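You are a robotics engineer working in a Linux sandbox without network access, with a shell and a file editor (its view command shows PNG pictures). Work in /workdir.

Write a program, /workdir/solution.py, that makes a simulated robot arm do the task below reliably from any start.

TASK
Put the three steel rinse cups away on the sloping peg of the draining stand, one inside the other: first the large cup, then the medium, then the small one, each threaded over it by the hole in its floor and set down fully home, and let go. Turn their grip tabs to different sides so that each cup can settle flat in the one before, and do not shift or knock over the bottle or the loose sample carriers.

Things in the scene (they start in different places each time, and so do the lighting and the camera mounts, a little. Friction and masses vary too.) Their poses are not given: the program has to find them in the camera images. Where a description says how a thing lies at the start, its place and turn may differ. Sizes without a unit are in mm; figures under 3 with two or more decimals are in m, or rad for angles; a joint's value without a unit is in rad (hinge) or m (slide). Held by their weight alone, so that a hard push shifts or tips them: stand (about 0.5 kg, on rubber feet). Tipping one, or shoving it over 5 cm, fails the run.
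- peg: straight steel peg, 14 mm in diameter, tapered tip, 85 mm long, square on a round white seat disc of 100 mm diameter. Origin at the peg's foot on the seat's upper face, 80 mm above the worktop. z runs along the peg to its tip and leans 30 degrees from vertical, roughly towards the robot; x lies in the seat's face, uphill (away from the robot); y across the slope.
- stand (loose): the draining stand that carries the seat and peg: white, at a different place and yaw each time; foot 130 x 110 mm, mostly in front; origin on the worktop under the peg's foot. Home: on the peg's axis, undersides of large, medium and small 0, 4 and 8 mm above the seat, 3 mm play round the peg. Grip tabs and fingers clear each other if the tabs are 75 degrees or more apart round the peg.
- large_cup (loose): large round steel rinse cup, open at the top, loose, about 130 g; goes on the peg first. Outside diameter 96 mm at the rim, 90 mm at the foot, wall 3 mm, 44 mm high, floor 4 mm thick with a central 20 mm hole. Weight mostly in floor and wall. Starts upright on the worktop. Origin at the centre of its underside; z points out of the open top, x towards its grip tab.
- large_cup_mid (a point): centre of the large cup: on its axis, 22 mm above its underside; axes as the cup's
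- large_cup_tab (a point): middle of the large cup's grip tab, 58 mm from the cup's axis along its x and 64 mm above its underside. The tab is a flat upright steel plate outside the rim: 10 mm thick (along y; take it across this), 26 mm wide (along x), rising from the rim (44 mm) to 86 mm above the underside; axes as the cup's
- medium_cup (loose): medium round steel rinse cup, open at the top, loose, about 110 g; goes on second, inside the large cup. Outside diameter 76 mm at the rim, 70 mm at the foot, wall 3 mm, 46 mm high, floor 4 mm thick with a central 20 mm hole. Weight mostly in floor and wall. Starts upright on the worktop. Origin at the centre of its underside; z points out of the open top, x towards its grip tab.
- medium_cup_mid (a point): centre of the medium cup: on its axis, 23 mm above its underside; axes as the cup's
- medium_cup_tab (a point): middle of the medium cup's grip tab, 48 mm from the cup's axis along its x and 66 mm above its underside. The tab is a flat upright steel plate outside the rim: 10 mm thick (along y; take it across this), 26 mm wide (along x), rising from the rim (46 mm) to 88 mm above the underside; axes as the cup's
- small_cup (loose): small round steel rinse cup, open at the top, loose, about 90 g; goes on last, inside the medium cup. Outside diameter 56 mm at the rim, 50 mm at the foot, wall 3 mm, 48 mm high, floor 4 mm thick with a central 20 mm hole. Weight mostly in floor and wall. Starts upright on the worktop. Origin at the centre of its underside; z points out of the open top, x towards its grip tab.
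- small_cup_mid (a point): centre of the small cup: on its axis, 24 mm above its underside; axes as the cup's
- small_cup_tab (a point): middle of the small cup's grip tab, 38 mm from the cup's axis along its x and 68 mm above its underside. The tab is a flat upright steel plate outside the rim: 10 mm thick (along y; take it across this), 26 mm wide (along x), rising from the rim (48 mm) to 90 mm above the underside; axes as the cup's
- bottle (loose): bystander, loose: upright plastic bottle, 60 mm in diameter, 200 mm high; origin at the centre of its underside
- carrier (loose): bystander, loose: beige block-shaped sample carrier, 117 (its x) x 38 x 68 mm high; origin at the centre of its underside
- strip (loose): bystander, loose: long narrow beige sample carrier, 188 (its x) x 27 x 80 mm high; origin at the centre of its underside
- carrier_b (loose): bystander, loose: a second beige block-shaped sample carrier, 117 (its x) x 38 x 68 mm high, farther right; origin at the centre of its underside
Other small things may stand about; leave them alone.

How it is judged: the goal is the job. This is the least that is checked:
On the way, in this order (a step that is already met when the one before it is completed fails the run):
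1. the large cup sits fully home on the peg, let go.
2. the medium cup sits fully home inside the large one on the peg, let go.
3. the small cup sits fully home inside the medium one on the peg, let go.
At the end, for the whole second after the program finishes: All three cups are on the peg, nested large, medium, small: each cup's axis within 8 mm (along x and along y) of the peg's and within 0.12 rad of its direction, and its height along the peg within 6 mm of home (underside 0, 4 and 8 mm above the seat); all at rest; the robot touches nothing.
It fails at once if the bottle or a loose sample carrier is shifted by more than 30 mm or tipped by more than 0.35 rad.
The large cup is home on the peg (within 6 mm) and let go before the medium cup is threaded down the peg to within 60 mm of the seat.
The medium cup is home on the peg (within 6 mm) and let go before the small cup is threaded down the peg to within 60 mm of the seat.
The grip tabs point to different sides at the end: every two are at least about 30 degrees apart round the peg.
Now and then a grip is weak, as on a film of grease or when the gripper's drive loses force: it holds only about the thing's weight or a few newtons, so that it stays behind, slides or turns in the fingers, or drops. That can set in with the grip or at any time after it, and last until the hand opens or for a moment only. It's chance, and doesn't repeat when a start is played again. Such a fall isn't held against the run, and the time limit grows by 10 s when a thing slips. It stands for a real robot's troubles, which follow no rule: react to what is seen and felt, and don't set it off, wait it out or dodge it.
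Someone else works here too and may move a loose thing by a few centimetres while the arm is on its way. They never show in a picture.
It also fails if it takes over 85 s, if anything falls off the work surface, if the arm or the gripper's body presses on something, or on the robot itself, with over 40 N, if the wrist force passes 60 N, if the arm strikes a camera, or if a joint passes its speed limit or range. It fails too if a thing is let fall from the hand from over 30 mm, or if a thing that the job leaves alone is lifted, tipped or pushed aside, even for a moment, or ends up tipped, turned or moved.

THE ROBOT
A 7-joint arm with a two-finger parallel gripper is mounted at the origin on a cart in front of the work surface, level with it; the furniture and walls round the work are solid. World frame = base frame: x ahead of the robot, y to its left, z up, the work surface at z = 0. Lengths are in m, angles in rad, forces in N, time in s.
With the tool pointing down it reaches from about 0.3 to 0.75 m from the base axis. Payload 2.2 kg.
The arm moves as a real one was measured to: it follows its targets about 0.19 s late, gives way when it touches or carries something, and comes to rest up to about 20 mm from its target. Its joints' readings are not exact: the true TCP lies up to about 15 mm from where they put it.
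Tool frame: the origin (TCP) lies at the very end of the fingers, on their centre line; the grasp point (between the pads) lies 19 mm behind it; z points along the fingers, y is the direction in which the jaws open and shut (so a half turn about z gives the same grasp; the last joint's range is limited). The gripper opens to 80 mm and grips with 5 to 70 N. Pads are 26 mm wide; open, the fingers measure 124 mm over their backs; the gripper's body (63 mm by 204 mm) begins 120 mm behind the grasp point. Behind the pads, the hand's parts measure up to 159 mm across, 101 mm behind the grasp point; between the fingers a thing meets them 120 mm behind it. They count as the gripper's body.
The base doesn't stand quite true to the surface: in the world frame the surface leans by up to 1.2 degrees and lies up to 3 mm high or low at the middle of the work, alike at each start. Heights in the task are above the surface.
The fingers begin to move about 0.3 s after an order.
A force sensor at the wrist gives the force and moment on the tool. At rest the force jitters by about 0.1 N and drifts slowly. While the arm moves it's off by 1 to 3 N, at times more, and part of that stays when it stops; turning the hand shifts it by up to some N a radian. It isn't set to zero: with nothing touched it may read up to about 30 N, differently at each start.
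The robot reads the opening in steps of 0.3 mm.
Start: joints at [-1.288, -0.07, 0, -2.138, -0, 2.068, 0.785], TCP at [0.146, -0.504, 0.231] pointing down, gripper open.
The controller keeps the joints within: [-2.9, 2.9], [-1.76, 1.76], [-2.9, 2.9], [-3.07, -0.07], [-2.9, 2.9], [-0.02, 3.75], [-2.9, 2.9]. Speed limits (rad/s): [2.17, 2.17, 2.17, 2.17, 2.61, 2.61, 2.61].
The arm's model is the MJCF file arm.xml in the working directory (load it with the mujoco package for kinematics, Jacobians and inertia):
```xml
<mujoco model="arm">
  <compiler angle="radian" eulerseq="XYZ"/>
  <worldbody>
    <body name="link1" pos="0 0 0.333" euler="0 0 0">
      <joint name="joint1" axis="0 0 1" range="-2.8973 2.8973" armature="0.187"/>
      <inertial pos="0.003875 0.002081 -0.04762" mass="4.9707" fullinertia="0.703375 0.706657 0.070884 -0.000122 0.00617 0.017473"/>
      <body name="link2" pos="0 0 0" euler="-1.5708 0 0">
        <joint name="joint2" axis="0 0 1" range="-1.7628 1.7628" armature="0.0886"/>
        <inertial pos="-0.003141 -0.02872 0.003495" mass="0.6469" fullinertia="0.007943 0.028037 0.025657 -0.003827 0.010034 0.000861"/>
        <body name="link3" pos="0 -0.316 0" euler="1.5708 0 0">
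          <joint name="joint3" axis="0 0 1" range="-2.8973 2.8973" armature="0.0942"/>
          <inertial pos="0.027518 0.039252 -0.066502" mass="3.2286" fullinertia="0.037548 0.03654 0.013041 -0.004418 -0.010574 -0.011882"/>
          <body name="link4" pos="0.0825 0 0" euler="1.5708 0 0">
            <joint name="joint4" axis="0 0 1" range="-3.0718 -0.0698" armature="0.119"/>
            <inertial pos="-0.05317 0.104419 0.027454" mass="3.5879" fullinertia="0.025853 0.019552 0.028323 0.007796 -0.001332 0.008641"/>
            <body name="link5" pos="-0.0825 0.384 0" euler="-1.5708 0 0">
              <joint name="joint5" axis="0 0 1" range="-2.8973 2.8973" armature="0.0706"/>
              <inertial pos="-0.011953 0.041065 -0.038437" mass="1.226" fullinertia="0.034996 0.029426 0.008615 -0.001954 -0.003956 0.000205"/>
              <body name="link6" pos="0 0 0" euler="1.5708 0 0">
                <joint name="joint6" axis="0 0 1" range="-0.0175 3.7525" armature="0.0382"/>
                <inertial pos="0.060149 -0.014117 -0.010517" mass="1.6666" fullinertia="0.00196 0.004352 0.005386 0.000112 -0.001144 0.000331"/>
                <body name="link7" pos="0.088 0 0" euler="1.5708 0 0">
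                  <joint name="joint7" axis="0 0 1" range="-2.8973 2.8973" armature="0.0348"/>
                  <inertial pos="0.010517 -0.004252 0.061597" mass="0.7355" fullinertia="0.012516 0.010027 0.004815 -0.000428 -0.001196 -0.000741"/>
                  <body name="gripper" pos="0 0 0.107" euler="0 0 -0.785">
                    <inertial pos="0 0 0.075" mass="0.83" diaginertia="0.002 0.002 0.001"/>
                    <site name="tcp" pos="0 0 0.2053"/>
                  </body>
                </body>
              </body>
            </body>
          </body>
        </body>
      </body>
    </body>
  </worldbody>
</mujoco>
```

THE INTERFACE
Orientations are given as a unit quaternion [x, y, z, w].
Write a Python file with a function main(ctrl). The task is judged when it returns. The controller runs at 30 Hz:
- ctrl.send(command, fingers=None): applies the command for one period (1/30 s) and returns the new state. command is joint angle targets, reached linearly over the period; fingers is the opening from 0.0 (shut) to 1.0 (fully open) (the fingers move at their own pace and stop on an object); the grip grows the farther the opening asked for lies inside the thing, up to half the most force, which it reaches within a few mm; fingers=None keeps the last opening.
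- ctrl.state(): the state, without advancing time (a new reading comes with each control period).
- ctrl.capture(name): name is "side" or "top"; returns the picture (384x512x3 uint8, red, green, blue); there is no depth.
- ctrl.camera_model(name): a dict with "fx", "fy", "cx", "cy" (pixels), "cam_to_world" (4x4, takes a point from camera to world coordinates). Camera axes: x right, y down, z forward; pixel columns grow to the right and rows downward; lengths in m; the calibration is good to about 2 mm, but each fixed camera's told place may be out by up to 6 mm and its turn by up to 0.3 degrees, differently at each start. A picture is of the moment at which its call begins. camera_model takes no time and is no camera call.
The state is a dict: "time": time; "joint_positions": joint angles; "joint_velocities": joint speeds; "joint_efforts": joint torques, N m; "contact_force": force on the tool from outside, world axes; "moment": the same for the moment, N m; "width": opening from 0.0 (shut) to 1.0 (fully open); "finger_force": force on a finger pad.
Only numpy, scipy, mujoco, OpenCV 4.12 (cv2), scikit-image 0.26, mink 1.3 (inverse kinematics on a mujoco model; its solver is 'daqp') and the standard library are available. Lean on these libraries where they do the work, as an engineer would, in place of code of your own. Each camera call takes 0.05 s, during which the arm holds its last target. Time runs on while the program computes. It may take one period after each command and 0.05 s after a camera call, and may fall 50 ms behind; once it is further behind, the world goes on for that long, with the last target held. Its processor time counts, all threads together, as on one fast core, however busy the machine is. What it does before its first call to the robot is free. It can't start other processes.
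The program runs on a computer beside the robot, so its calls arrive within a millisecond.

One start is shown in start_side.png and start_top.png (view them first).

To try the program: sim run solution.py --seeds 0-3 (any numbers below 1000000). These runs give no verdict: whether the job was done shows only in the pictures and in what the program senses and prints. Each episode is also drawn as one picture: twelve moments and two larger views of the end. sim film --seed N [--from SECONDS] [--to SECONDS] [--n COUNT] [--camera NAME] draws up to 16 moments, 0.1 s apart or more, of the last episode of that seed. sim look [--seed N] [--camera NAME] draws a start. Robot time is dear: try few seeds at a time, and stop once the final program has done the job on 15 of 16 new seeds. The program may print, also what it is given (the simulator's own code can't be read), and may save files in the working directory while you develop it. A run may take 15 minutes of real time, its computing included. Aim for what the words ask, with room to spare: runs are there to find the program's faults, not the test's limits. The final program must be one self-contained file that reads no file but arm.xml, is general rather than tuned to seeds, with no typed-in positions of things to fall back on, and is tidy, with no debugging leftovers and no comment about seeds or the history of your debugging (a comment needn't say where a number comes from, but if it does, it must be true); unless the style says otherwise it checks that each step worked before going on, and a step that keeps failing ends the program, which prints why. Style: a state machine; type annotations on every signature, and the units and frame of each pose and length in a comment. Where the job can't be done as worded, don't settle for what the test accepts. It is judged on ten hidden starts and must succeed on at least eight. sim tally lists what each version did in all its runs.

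View /workdir/start_side.png

View /workdir/start_top.png

```bash
cd /workdir; ls -la; sim --help; sim run --help; sim look --help; sim film --help; nproc; python -V
```

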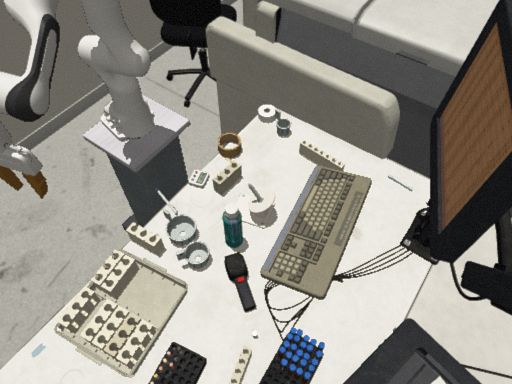

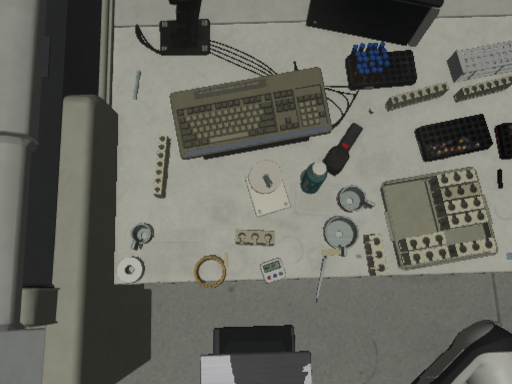

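```text
total 608
drwxr-xr-x  3 agent agent   4096 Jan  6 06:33 .
drwxr-xr-x 23 root  root    4096 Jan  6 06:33 ..
-rw-r--r--  1 agent agent   2540 Jan  1  1970 arm.xml
drwxr-xr-x  2 agent agent   4096 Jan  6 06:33 pics
-rw-r--r--  1 agent agent 354885 Jan  1  1970 start_side.png
-rw-r--r--  1 agent agent 245988 Jan  1  1970 start_top.png
usage: sim [-h] {run,look,film,tally} ...

positional arguments:
  {run,look,film,tally}

options:
  -h, --help            show this help message and exit
usage: sim run [-h] [--seeds SEEDS] [--film] program

positional arguments:
  program

options:
  -h, --help     show this help message and exit
  --seeds SEEDS
  --film
usage: sim look [-h] [--seed SEED] [--camera CAMERA]

options:
  -h, --help       show this help message and exit
  --seed SEED
  --camera CAMERA
usage: sim film [-h] [--seed SEED] [--from START] [--to STOP] [--n N]
                [--camera CAMERA]

options:
  -h, --help       show this help message and exit
  --seed SEED
  --from START
  --to STOP
  --n N
  --camera CAMERA
4
Python 3.13.15
```

```bash
cd /workdir; mkdir -p data; cat > grab.py <<'E'
import numpy as np, pickle, time, os
def main(ctrl):
    d={}
    for n in ('side','top'):
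        d[n]=[ctrl.capture(n) for _ in range(3)]
        d[n+'_m']=ctrl.camera_model(n)
    d['s']=ctrl.state()
    k=len(os.listdir('data'))
    pickle.dump(d,open(f'data/g{k}.pkl','wb'))
    np.set_printoptions(precision=4,suppress=True)
    print(k,d['side_m'],d['top_m'],d['s'])
E
sim run grab.py --seeds 0-3; ls data pics; sim look --seed 5; ls pics
```

```text
seed 0: ran (1.6 s)
  peaks (forces smoothed over 0.04 s; joint_speed as a share of its limit): {'wrist_N': 0.06, 'joint_speed': 0.0}
  printed:
    2 {'fx': 405.11628888599404, 'fy': 405.11628888599404, 'cx': 253.3193188069366, 'cy': 182.35210778090948, 'cam_to_world': array([[ 0.8163,  0.4748, -0.329 ,  1.0298],
           [ 0.5776, -0.6658,  0.4723, -0.6574],
           [ 0.0052, -0.5756, -0.8177,  1.185 ],
           [ 0.    ,  0.    ,  0.    ,  1.    ]])} {'fx': 451.4315821094905, 'fy': 451.4315821094905, 'cx': 249.70298386803898, 'cy': 197.1962828457893, 'cam_to_world': array([[ 0.0026, -0.9785,  0.2061,  0.3362],
           [-1.    , -0.0022,  0.0021,  0.0061],
           [-0.0016, -0.2061, -0.9785,  1.3621],
           [ 0.    ,  0.    ,  0.    ,  1.    ]])} {'time': 0.3, 'joint_positions': array([-1.2879, -0.0704, -0.    , -2.1427, -0.    ,  2.0677,  0.785 ]), 'joint_velocities': array([-0.0005,  0.0007, -0.    , -0.0002,  0.0002,  0.    ,  0.0002]), 'joint_efforts': array([ -0.5657, -28.2875,  -0.681 ,  23.1634,   0.5456,   2.5798,
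            -0.0383]), 'contact_force': array([  5.6801,  11.1045, -18.6622]), 'moment': array([ 0.3563, -0.0105,  0.0914]), 'finger_force': 0.0, 'width': 1.0001490683229814}
seed 1: ran (1.6 s)
  peaks (forces smoothed over 0.04 s; joint_speed as a share of its limit): {'wrist_N': 0.06, 'joint_speed': 0.0}
  printed:
    1 {'fx': 405.11628888599404, 'fy': 405.11628888599404, 'cx': 253.3193188069366, 'cy': 182.35210778090948, 'cam_to_world': array([[ 0.7972,  0.5044, -0.3317,  1.047 ],
           [ 0.6036, -0.657 ,  0.4517, -0.6525],
           [ 0.0099, -0.5603, -0.8282,  1.2085],
           [ 0.    ,  0.    ,  0.    ,  1.    ]])} {'fx': 451.4315821094905, 'fy': 451.4315821094905, 'cx': 249.70298386803898, 'cy': 197.1962828457893, 'cam_to_world': array([[-0.0191, -0.9831,  0.182 ,  0.3361],
           [-0.9998,  0.0189, -0.0026, -0.0045],
           [-0.0008, -0.182 , -0.9833,  1.3576],
           [ 0.    ,  0.    ,  0.    ,  1.    ]])} {'time': 0.3, 'joint_positions': array([-1.288 , -0.0705,  0.    , -2.1427,  0.    ,  2.0677,  0.785 ]), 'joint_velocities': array([-0.0005, -0.0002, -0.0002,  0.0002,  0.0004,  0.0006, -0.0003]), 'joint_efforts': array([ -0.4613, -28.2446,  -0.6884,  23.163 ,   0.4774,   2.4356,
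             0.0624]), 'contact_force': array([  1.6019, -10.5803,  -4.7879]), 'moment': array([ 0.02  , -0.0133,  0.0303]), 'finger_force': 0.0, 'width': 1.0001490683229814}
seed 2: ran (1.6 s)
  peaks (forces smoothed over 0.04 s; joint_speed as a share of its limit): {'wrist_N': 0.06, 'joint_speed': 0.0}
  printed:
    3 {'fx': 405.11628888599404, 'fy': 405.11628888599404, 'cx': 253.3193188069366, 'cy': 182.35210778090948, 'cam_to_world': array([[ 0.823 ,  0.4675, -0.3228,  1.0522],
           [ 0.568 , -0.6658,  0.4839, -0.6576],
           [ 0.0113, -0.5816, -0.8134,  1.2037],
           [ 0.    ,  0.    ,  0.    ,  1.    ]])} {'fx': 451.4315821094905, 'fy': 451.4315821094905, 'cx': 249.70298386803898, 'cy': 197.1962828457893, 'cam_to_world': array([[-0.0288, -0.9791,  0.2014,  0.3218],
           [-0.9995,  0.0308,  0.0067, -0.0122],
           [-0.0128, -0.2011, -0.9795,  1.3862],
           [ 0.    ,  0.    ,  0.    ,  1.    ]])} {'time': 0.3, 'joint_positions': array([-1.288 , -0.0704, -0.    , -2.1427, -0.    ,  2.0677,  0.785 ]), 'joint_velocities': array([-0.0011, -0.0005,  0.0005, -0.0006,  0.0005, -0.0002,  0.0002]), 'joint_efforts': array([ -0.4729, -28.2836,  -0.7166,  23.1193,   0.6097,   2.5218,
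            -0.0257]), 'contact_force': array([ -0.3767,  -4.1663, -15.996 ]), 'moment': array([ 0.0849, -0.2473,  0.0637]), 'finger_force': 0.0, 'width': 1.0001490683229814}
seed 3: ran (1.6 s)
  peaks (forces smoothed over 0.04 s; joint_speed as a share of its limit): {'wrist_N': 0.06, 'joint_speed': 0.0}
  printed:
    0 {'fx': 405.11628888599404, 'fy': 405.11628888599404, 'cx': 253.3193188069366, 'cy': 182.35210778090948, 'cam_to_world': array([[ 0.8154,  0.4904, -0.3075,  1.0292],
           [ 0.578 , -0.661 ,  0.4785, -0.66  ],
           [ 0.0313, -0.5679, -0.8225,  1.2   ],
           [ 0.    ,  0.    ,  0.    ,  1.    ]])} {'fx': 451.4315821094905, 'fy': 451.4315821094905, 'cx': 249.70298386803898, 'cy': 197.1962828457893, 'cam_to_world': array([[-0.0122, -0.9819,  0.189 ,  0.3372],
           [-0.9999,  0.0137,  0.0067, -0.0126],
           [-0.0092, -0.1889, -0.982 ,  1.3814],
           [ 0.    ,  0.    ,  0.    ,  1.    ]])} {'time': 0.3, 'joint_positions': array([-1.2879, -0.0705, -0.    , -2.1427, -0.    ,  2.0677,  0.785 ]), 'joint_velocities': array([-0.0001, -0.0005,  0.0002,  0.    ,  0.0014,  0.0002,  0.0004]), 'joint_efforts': array([ -0.4357, -28.2422,  -0.7296,  23.2199,   0.6431,   2.4978,
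             0.0327]), 'contact_force': array([ 5.169 , -0.0097,  0.4169]), 'moment': array([-0.0051, -0.0622,  0.0372]), 'finger_force': 0.0, 'width': 1.0001490683229814}
4 run
data:
g0.pkl
g1.pkl
g2.pkl
g3.pkl

pics:
picture: /workdir/pics/look_1.png
look_1.png
```

```bash
cd /workdir; cat > v.py <<'E'
import pickle,cv2,numpy as np
T=[];S=[]
for k in range(4):
    d=pickle.load(open(f'data/g{k}.pkl','rb'))
    print(np.std(d['top'][0].astype(float)-d['top'][1]), np.std(d['side'][0].astype(float)-d['side'][1]))
    T.append(cv2.resize(d['top'][0][130:310,100:410],None,fx=3,fy=3,interpolation=cv2.INTER_CUBIC))
    S.append(cv2.resize(d['side'][0][90:300,110:350],None,fx=4,fy=4,interpolation=cv2.INTER_CUBIC))
for n,A in(('t',T),('s',S)):
    cv2.imwrite(f'pics/{n}.png',np.vstack([np.hstack(A[:2]),np.hstack(A[2:])])[...,::-1])
E
python v.py
```

View /workdir/pics/t.png

View /workdir/pics/s.png

View /workdir/pics/look_1.png

```text
0.8150802195775648 3.2457067592607225
0.8120188593907121 3.197168874754048
0.8037577995134666 3.1841784048620294
0.8095145206868437 3.1519004534227717
```

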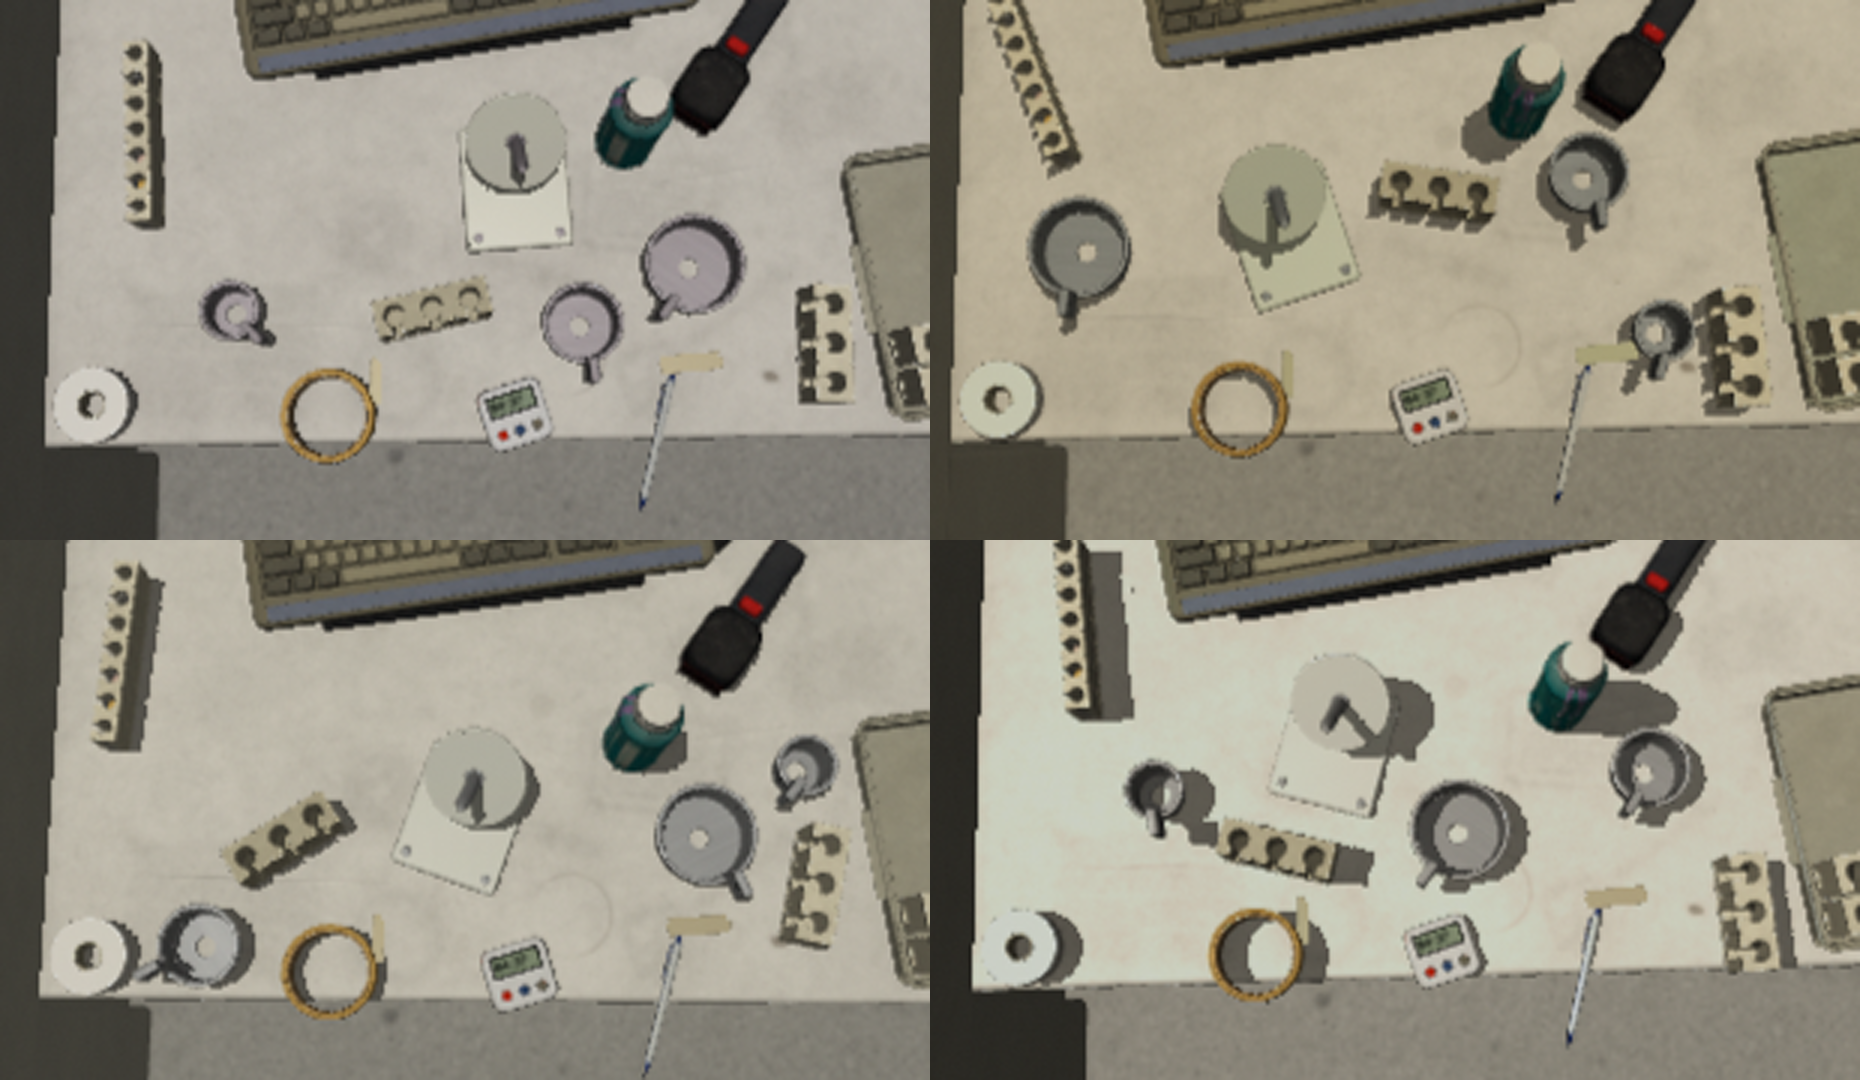

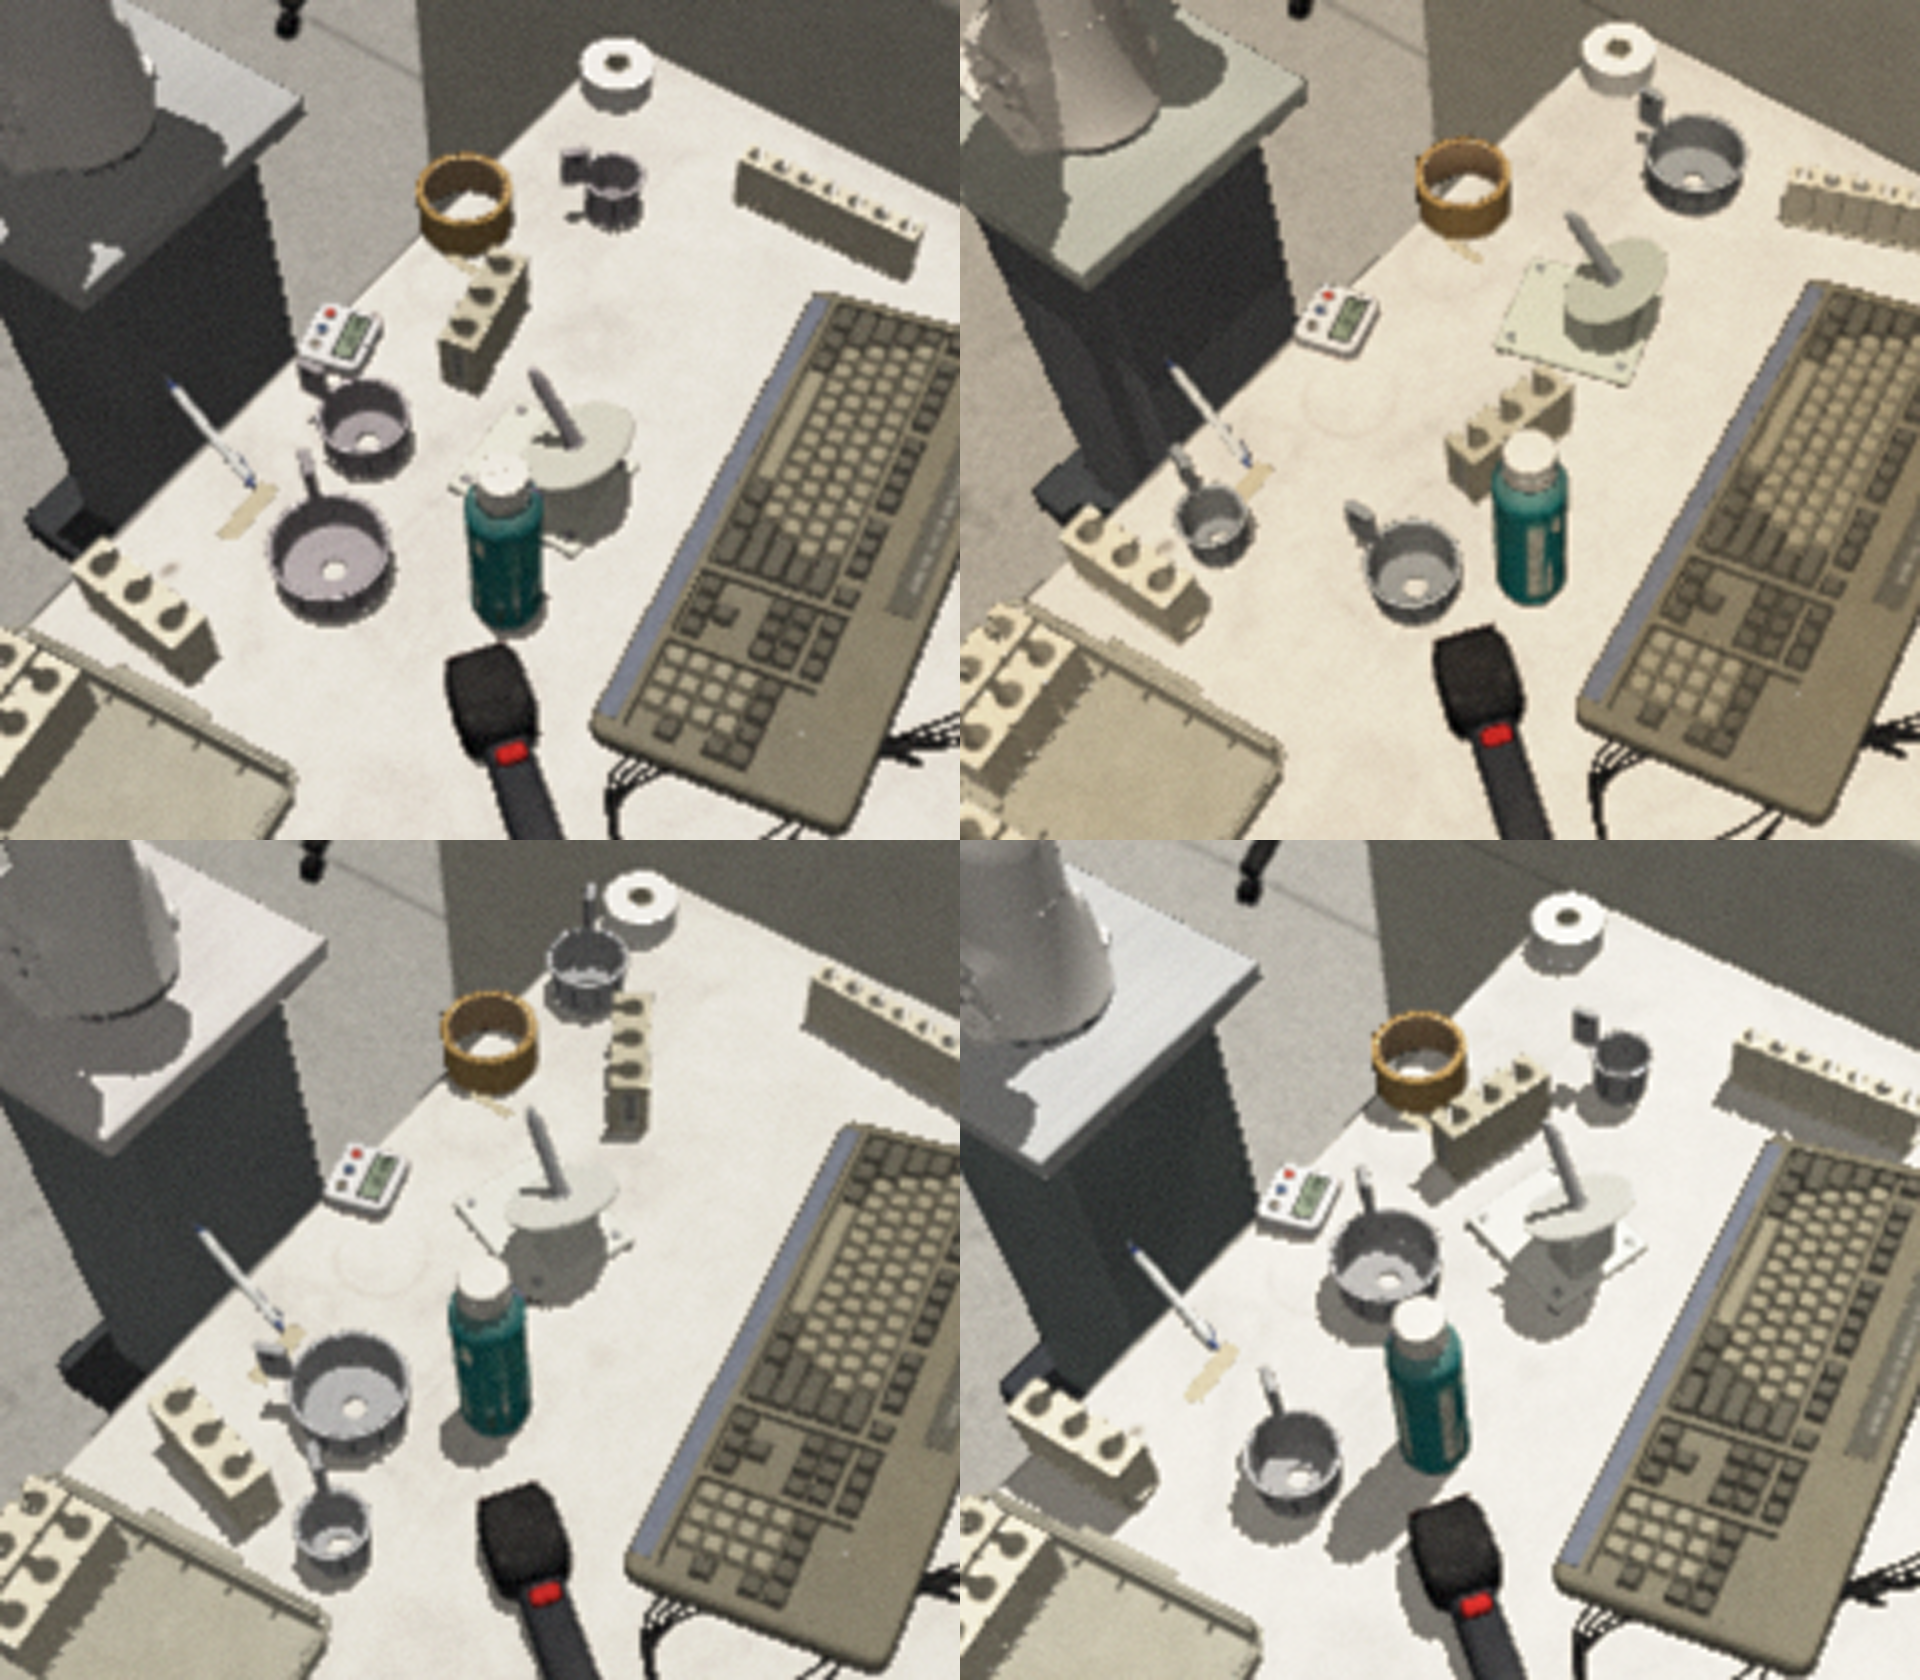

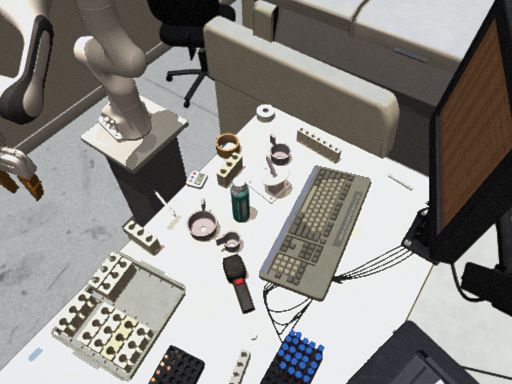

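```bash
cd /workdir; cat > ident.py <<'E'
import numpy as np, pickle, mujoco
from scipy.spatial.transform import Rotation as Ro
m=mujoco.MjModel.from_xml_path('arm.xml'); d=mujoco.MjData(m)
def fk(q):
    d.qpos[:]=q; mujoco.mj_kinematics(m,d); mujoco.mj_comPos(m,d)
    J=np.zeros((6,7)); mujoco.mj_jacSite(m,d,J[:3],J[3:],0)
    return d.site_xpos[0].copy(), d.site_xmat[0].reshape(3,3).copy(), J
def ik(p,R,q):
    q=q.copy()
    for i in range(200):
        p0,R0,J=fk(q); e=np.r_[p-p0,Ro.from_matrix(R@R0.T).as_rotvec()]
        Ji=J.T@np.linalg.inv(J@J.T+1e-4*np.eye(6)); n=np.zeros(7); n[2]=-q[2]
        q+=0.3*(Ji@e+(np.eye(7)-Ji@J)@n)
    return q
def ori(tilt,yaw):
    return Ro.from_euler('y',-tilt,degrees=True).as_matrix()@Ro.from_euler('z',yaw,degrees=True).as_matrix()@np.diag([1,-1,-1.])
def main(ctrl):
    log=[];pics=[]
    q=ctrl.state()['joint_positions'].copy()
    def send(c,f=None):
        s=ctrl.send(c,f); log.append((c.copy(),f,s))
    def go(p,R,T,f):
        nonlocal q
        g=ik(np.array(p),R,q); n=int(T*30)
        for i in range(1,n+1):
            u=i/n; send(q+(g-q)*(10*u**3-15*u**4+6*u**5),f)
        q=g
        for i in range(20): send(q,f)
    def snap():
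        pics.append(dict(s=ctrl.state(),top=ctrl.capture('top'),side=ctrl.capture('side')))
    snap()
    go([.3,-.4,.32],ori(0,-50),1.2,1)
    for p,t,y,f in [([.42,-.25,.26],0,0,.5),([.45,-.2,.26],35,0,.5),([.5,0,.26],30,0,1),([.5,0,.26],30,0,.125),([.5,-.05,.26],30,80,.125),([.5,.05,.26],30,-80,.125),([.45,.25,.16],35,0,.5),([.42,.25,.16],0,50,.5),([.42,.25,.16],0,-40,.5),([.5,0,.3],60,0,.5),([.5,0,.3],60,0,0),([.5,0,.26],30,0,.5)]:
        go(p,ori(t,y),1.8,f); snap()
    # slow sines and steps per joint
    for j in range(7):
        for i in range(60):
            c=q.copy(); c[j]+=0.06*np.sin(2*np.pi*i/60); send(c)
        for a in (0.04,0):
            for i in range(12):
                c=q.copy(); c[j]+=a; send(c)
    pickle.dump(dict(log=log,pics=pics,top_m=ctrl.camera_model('top'),side_m=ctrl.camera_model('side')),open('data/id0.pkl','wb'))
E
sim run ident.py --seeds 4; python - <<'E'
import pickle,cv2,numpy as np
from ident import fk
D=pickle.load(open('data/id0.pkl','rb'))
for n in('top','side'):
    M=D[n+'_m'];T=np.linalg.inv(M['cam_to_world']);out=[]
    for P in D['pics'][1:]:
        p,R,_=fk(P['s']['joint_positions'])
        def pr(x):
            c=T[:3,:3]@x+T[:3,3];return np.array([M['fx']*c[0]/c[2]+M['cx'],M['fy']*c[1]/c[2]+M['cy']])
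        u=pr(p-R[:,2]*.06).astype(int)-50
        im=cv2.resize(P[n][u[1]:u[1]+100,u[0]:u[0]+100],None,fx=5,fy=5,interpolation=cv2.INTER_CUBIC)
        for sg in(-1,1):
          for z in (0,.05,.1):
            v=(pr(p+sg*R[:,1]*P['s']['width']*.04-R[:,2]*z)-u+.5)*5
            cv2.circle(im,tuple(v.astype(int)),2,(0,255,0),-1)
        out.append(im)
    cv2.imwrite(f'pics/f_{n}.png',np.vstack([np.hstack(out[i:i+4]) for i in(0,4,8)])[...,::-1])
E
```

View /workdir/pics/f_top.png

View /workdir/pics/f_side.png

```text
seed 4: ran (53.67 s)
  peaks (forces smoothed over 0.04 s; joint_speed as a share of its limit): {'wrist_N': 2.2, 'joint_speed': 0.79}
seed 4 drawn, picture: /workdir/pics/film_5_4.png
1 run
```

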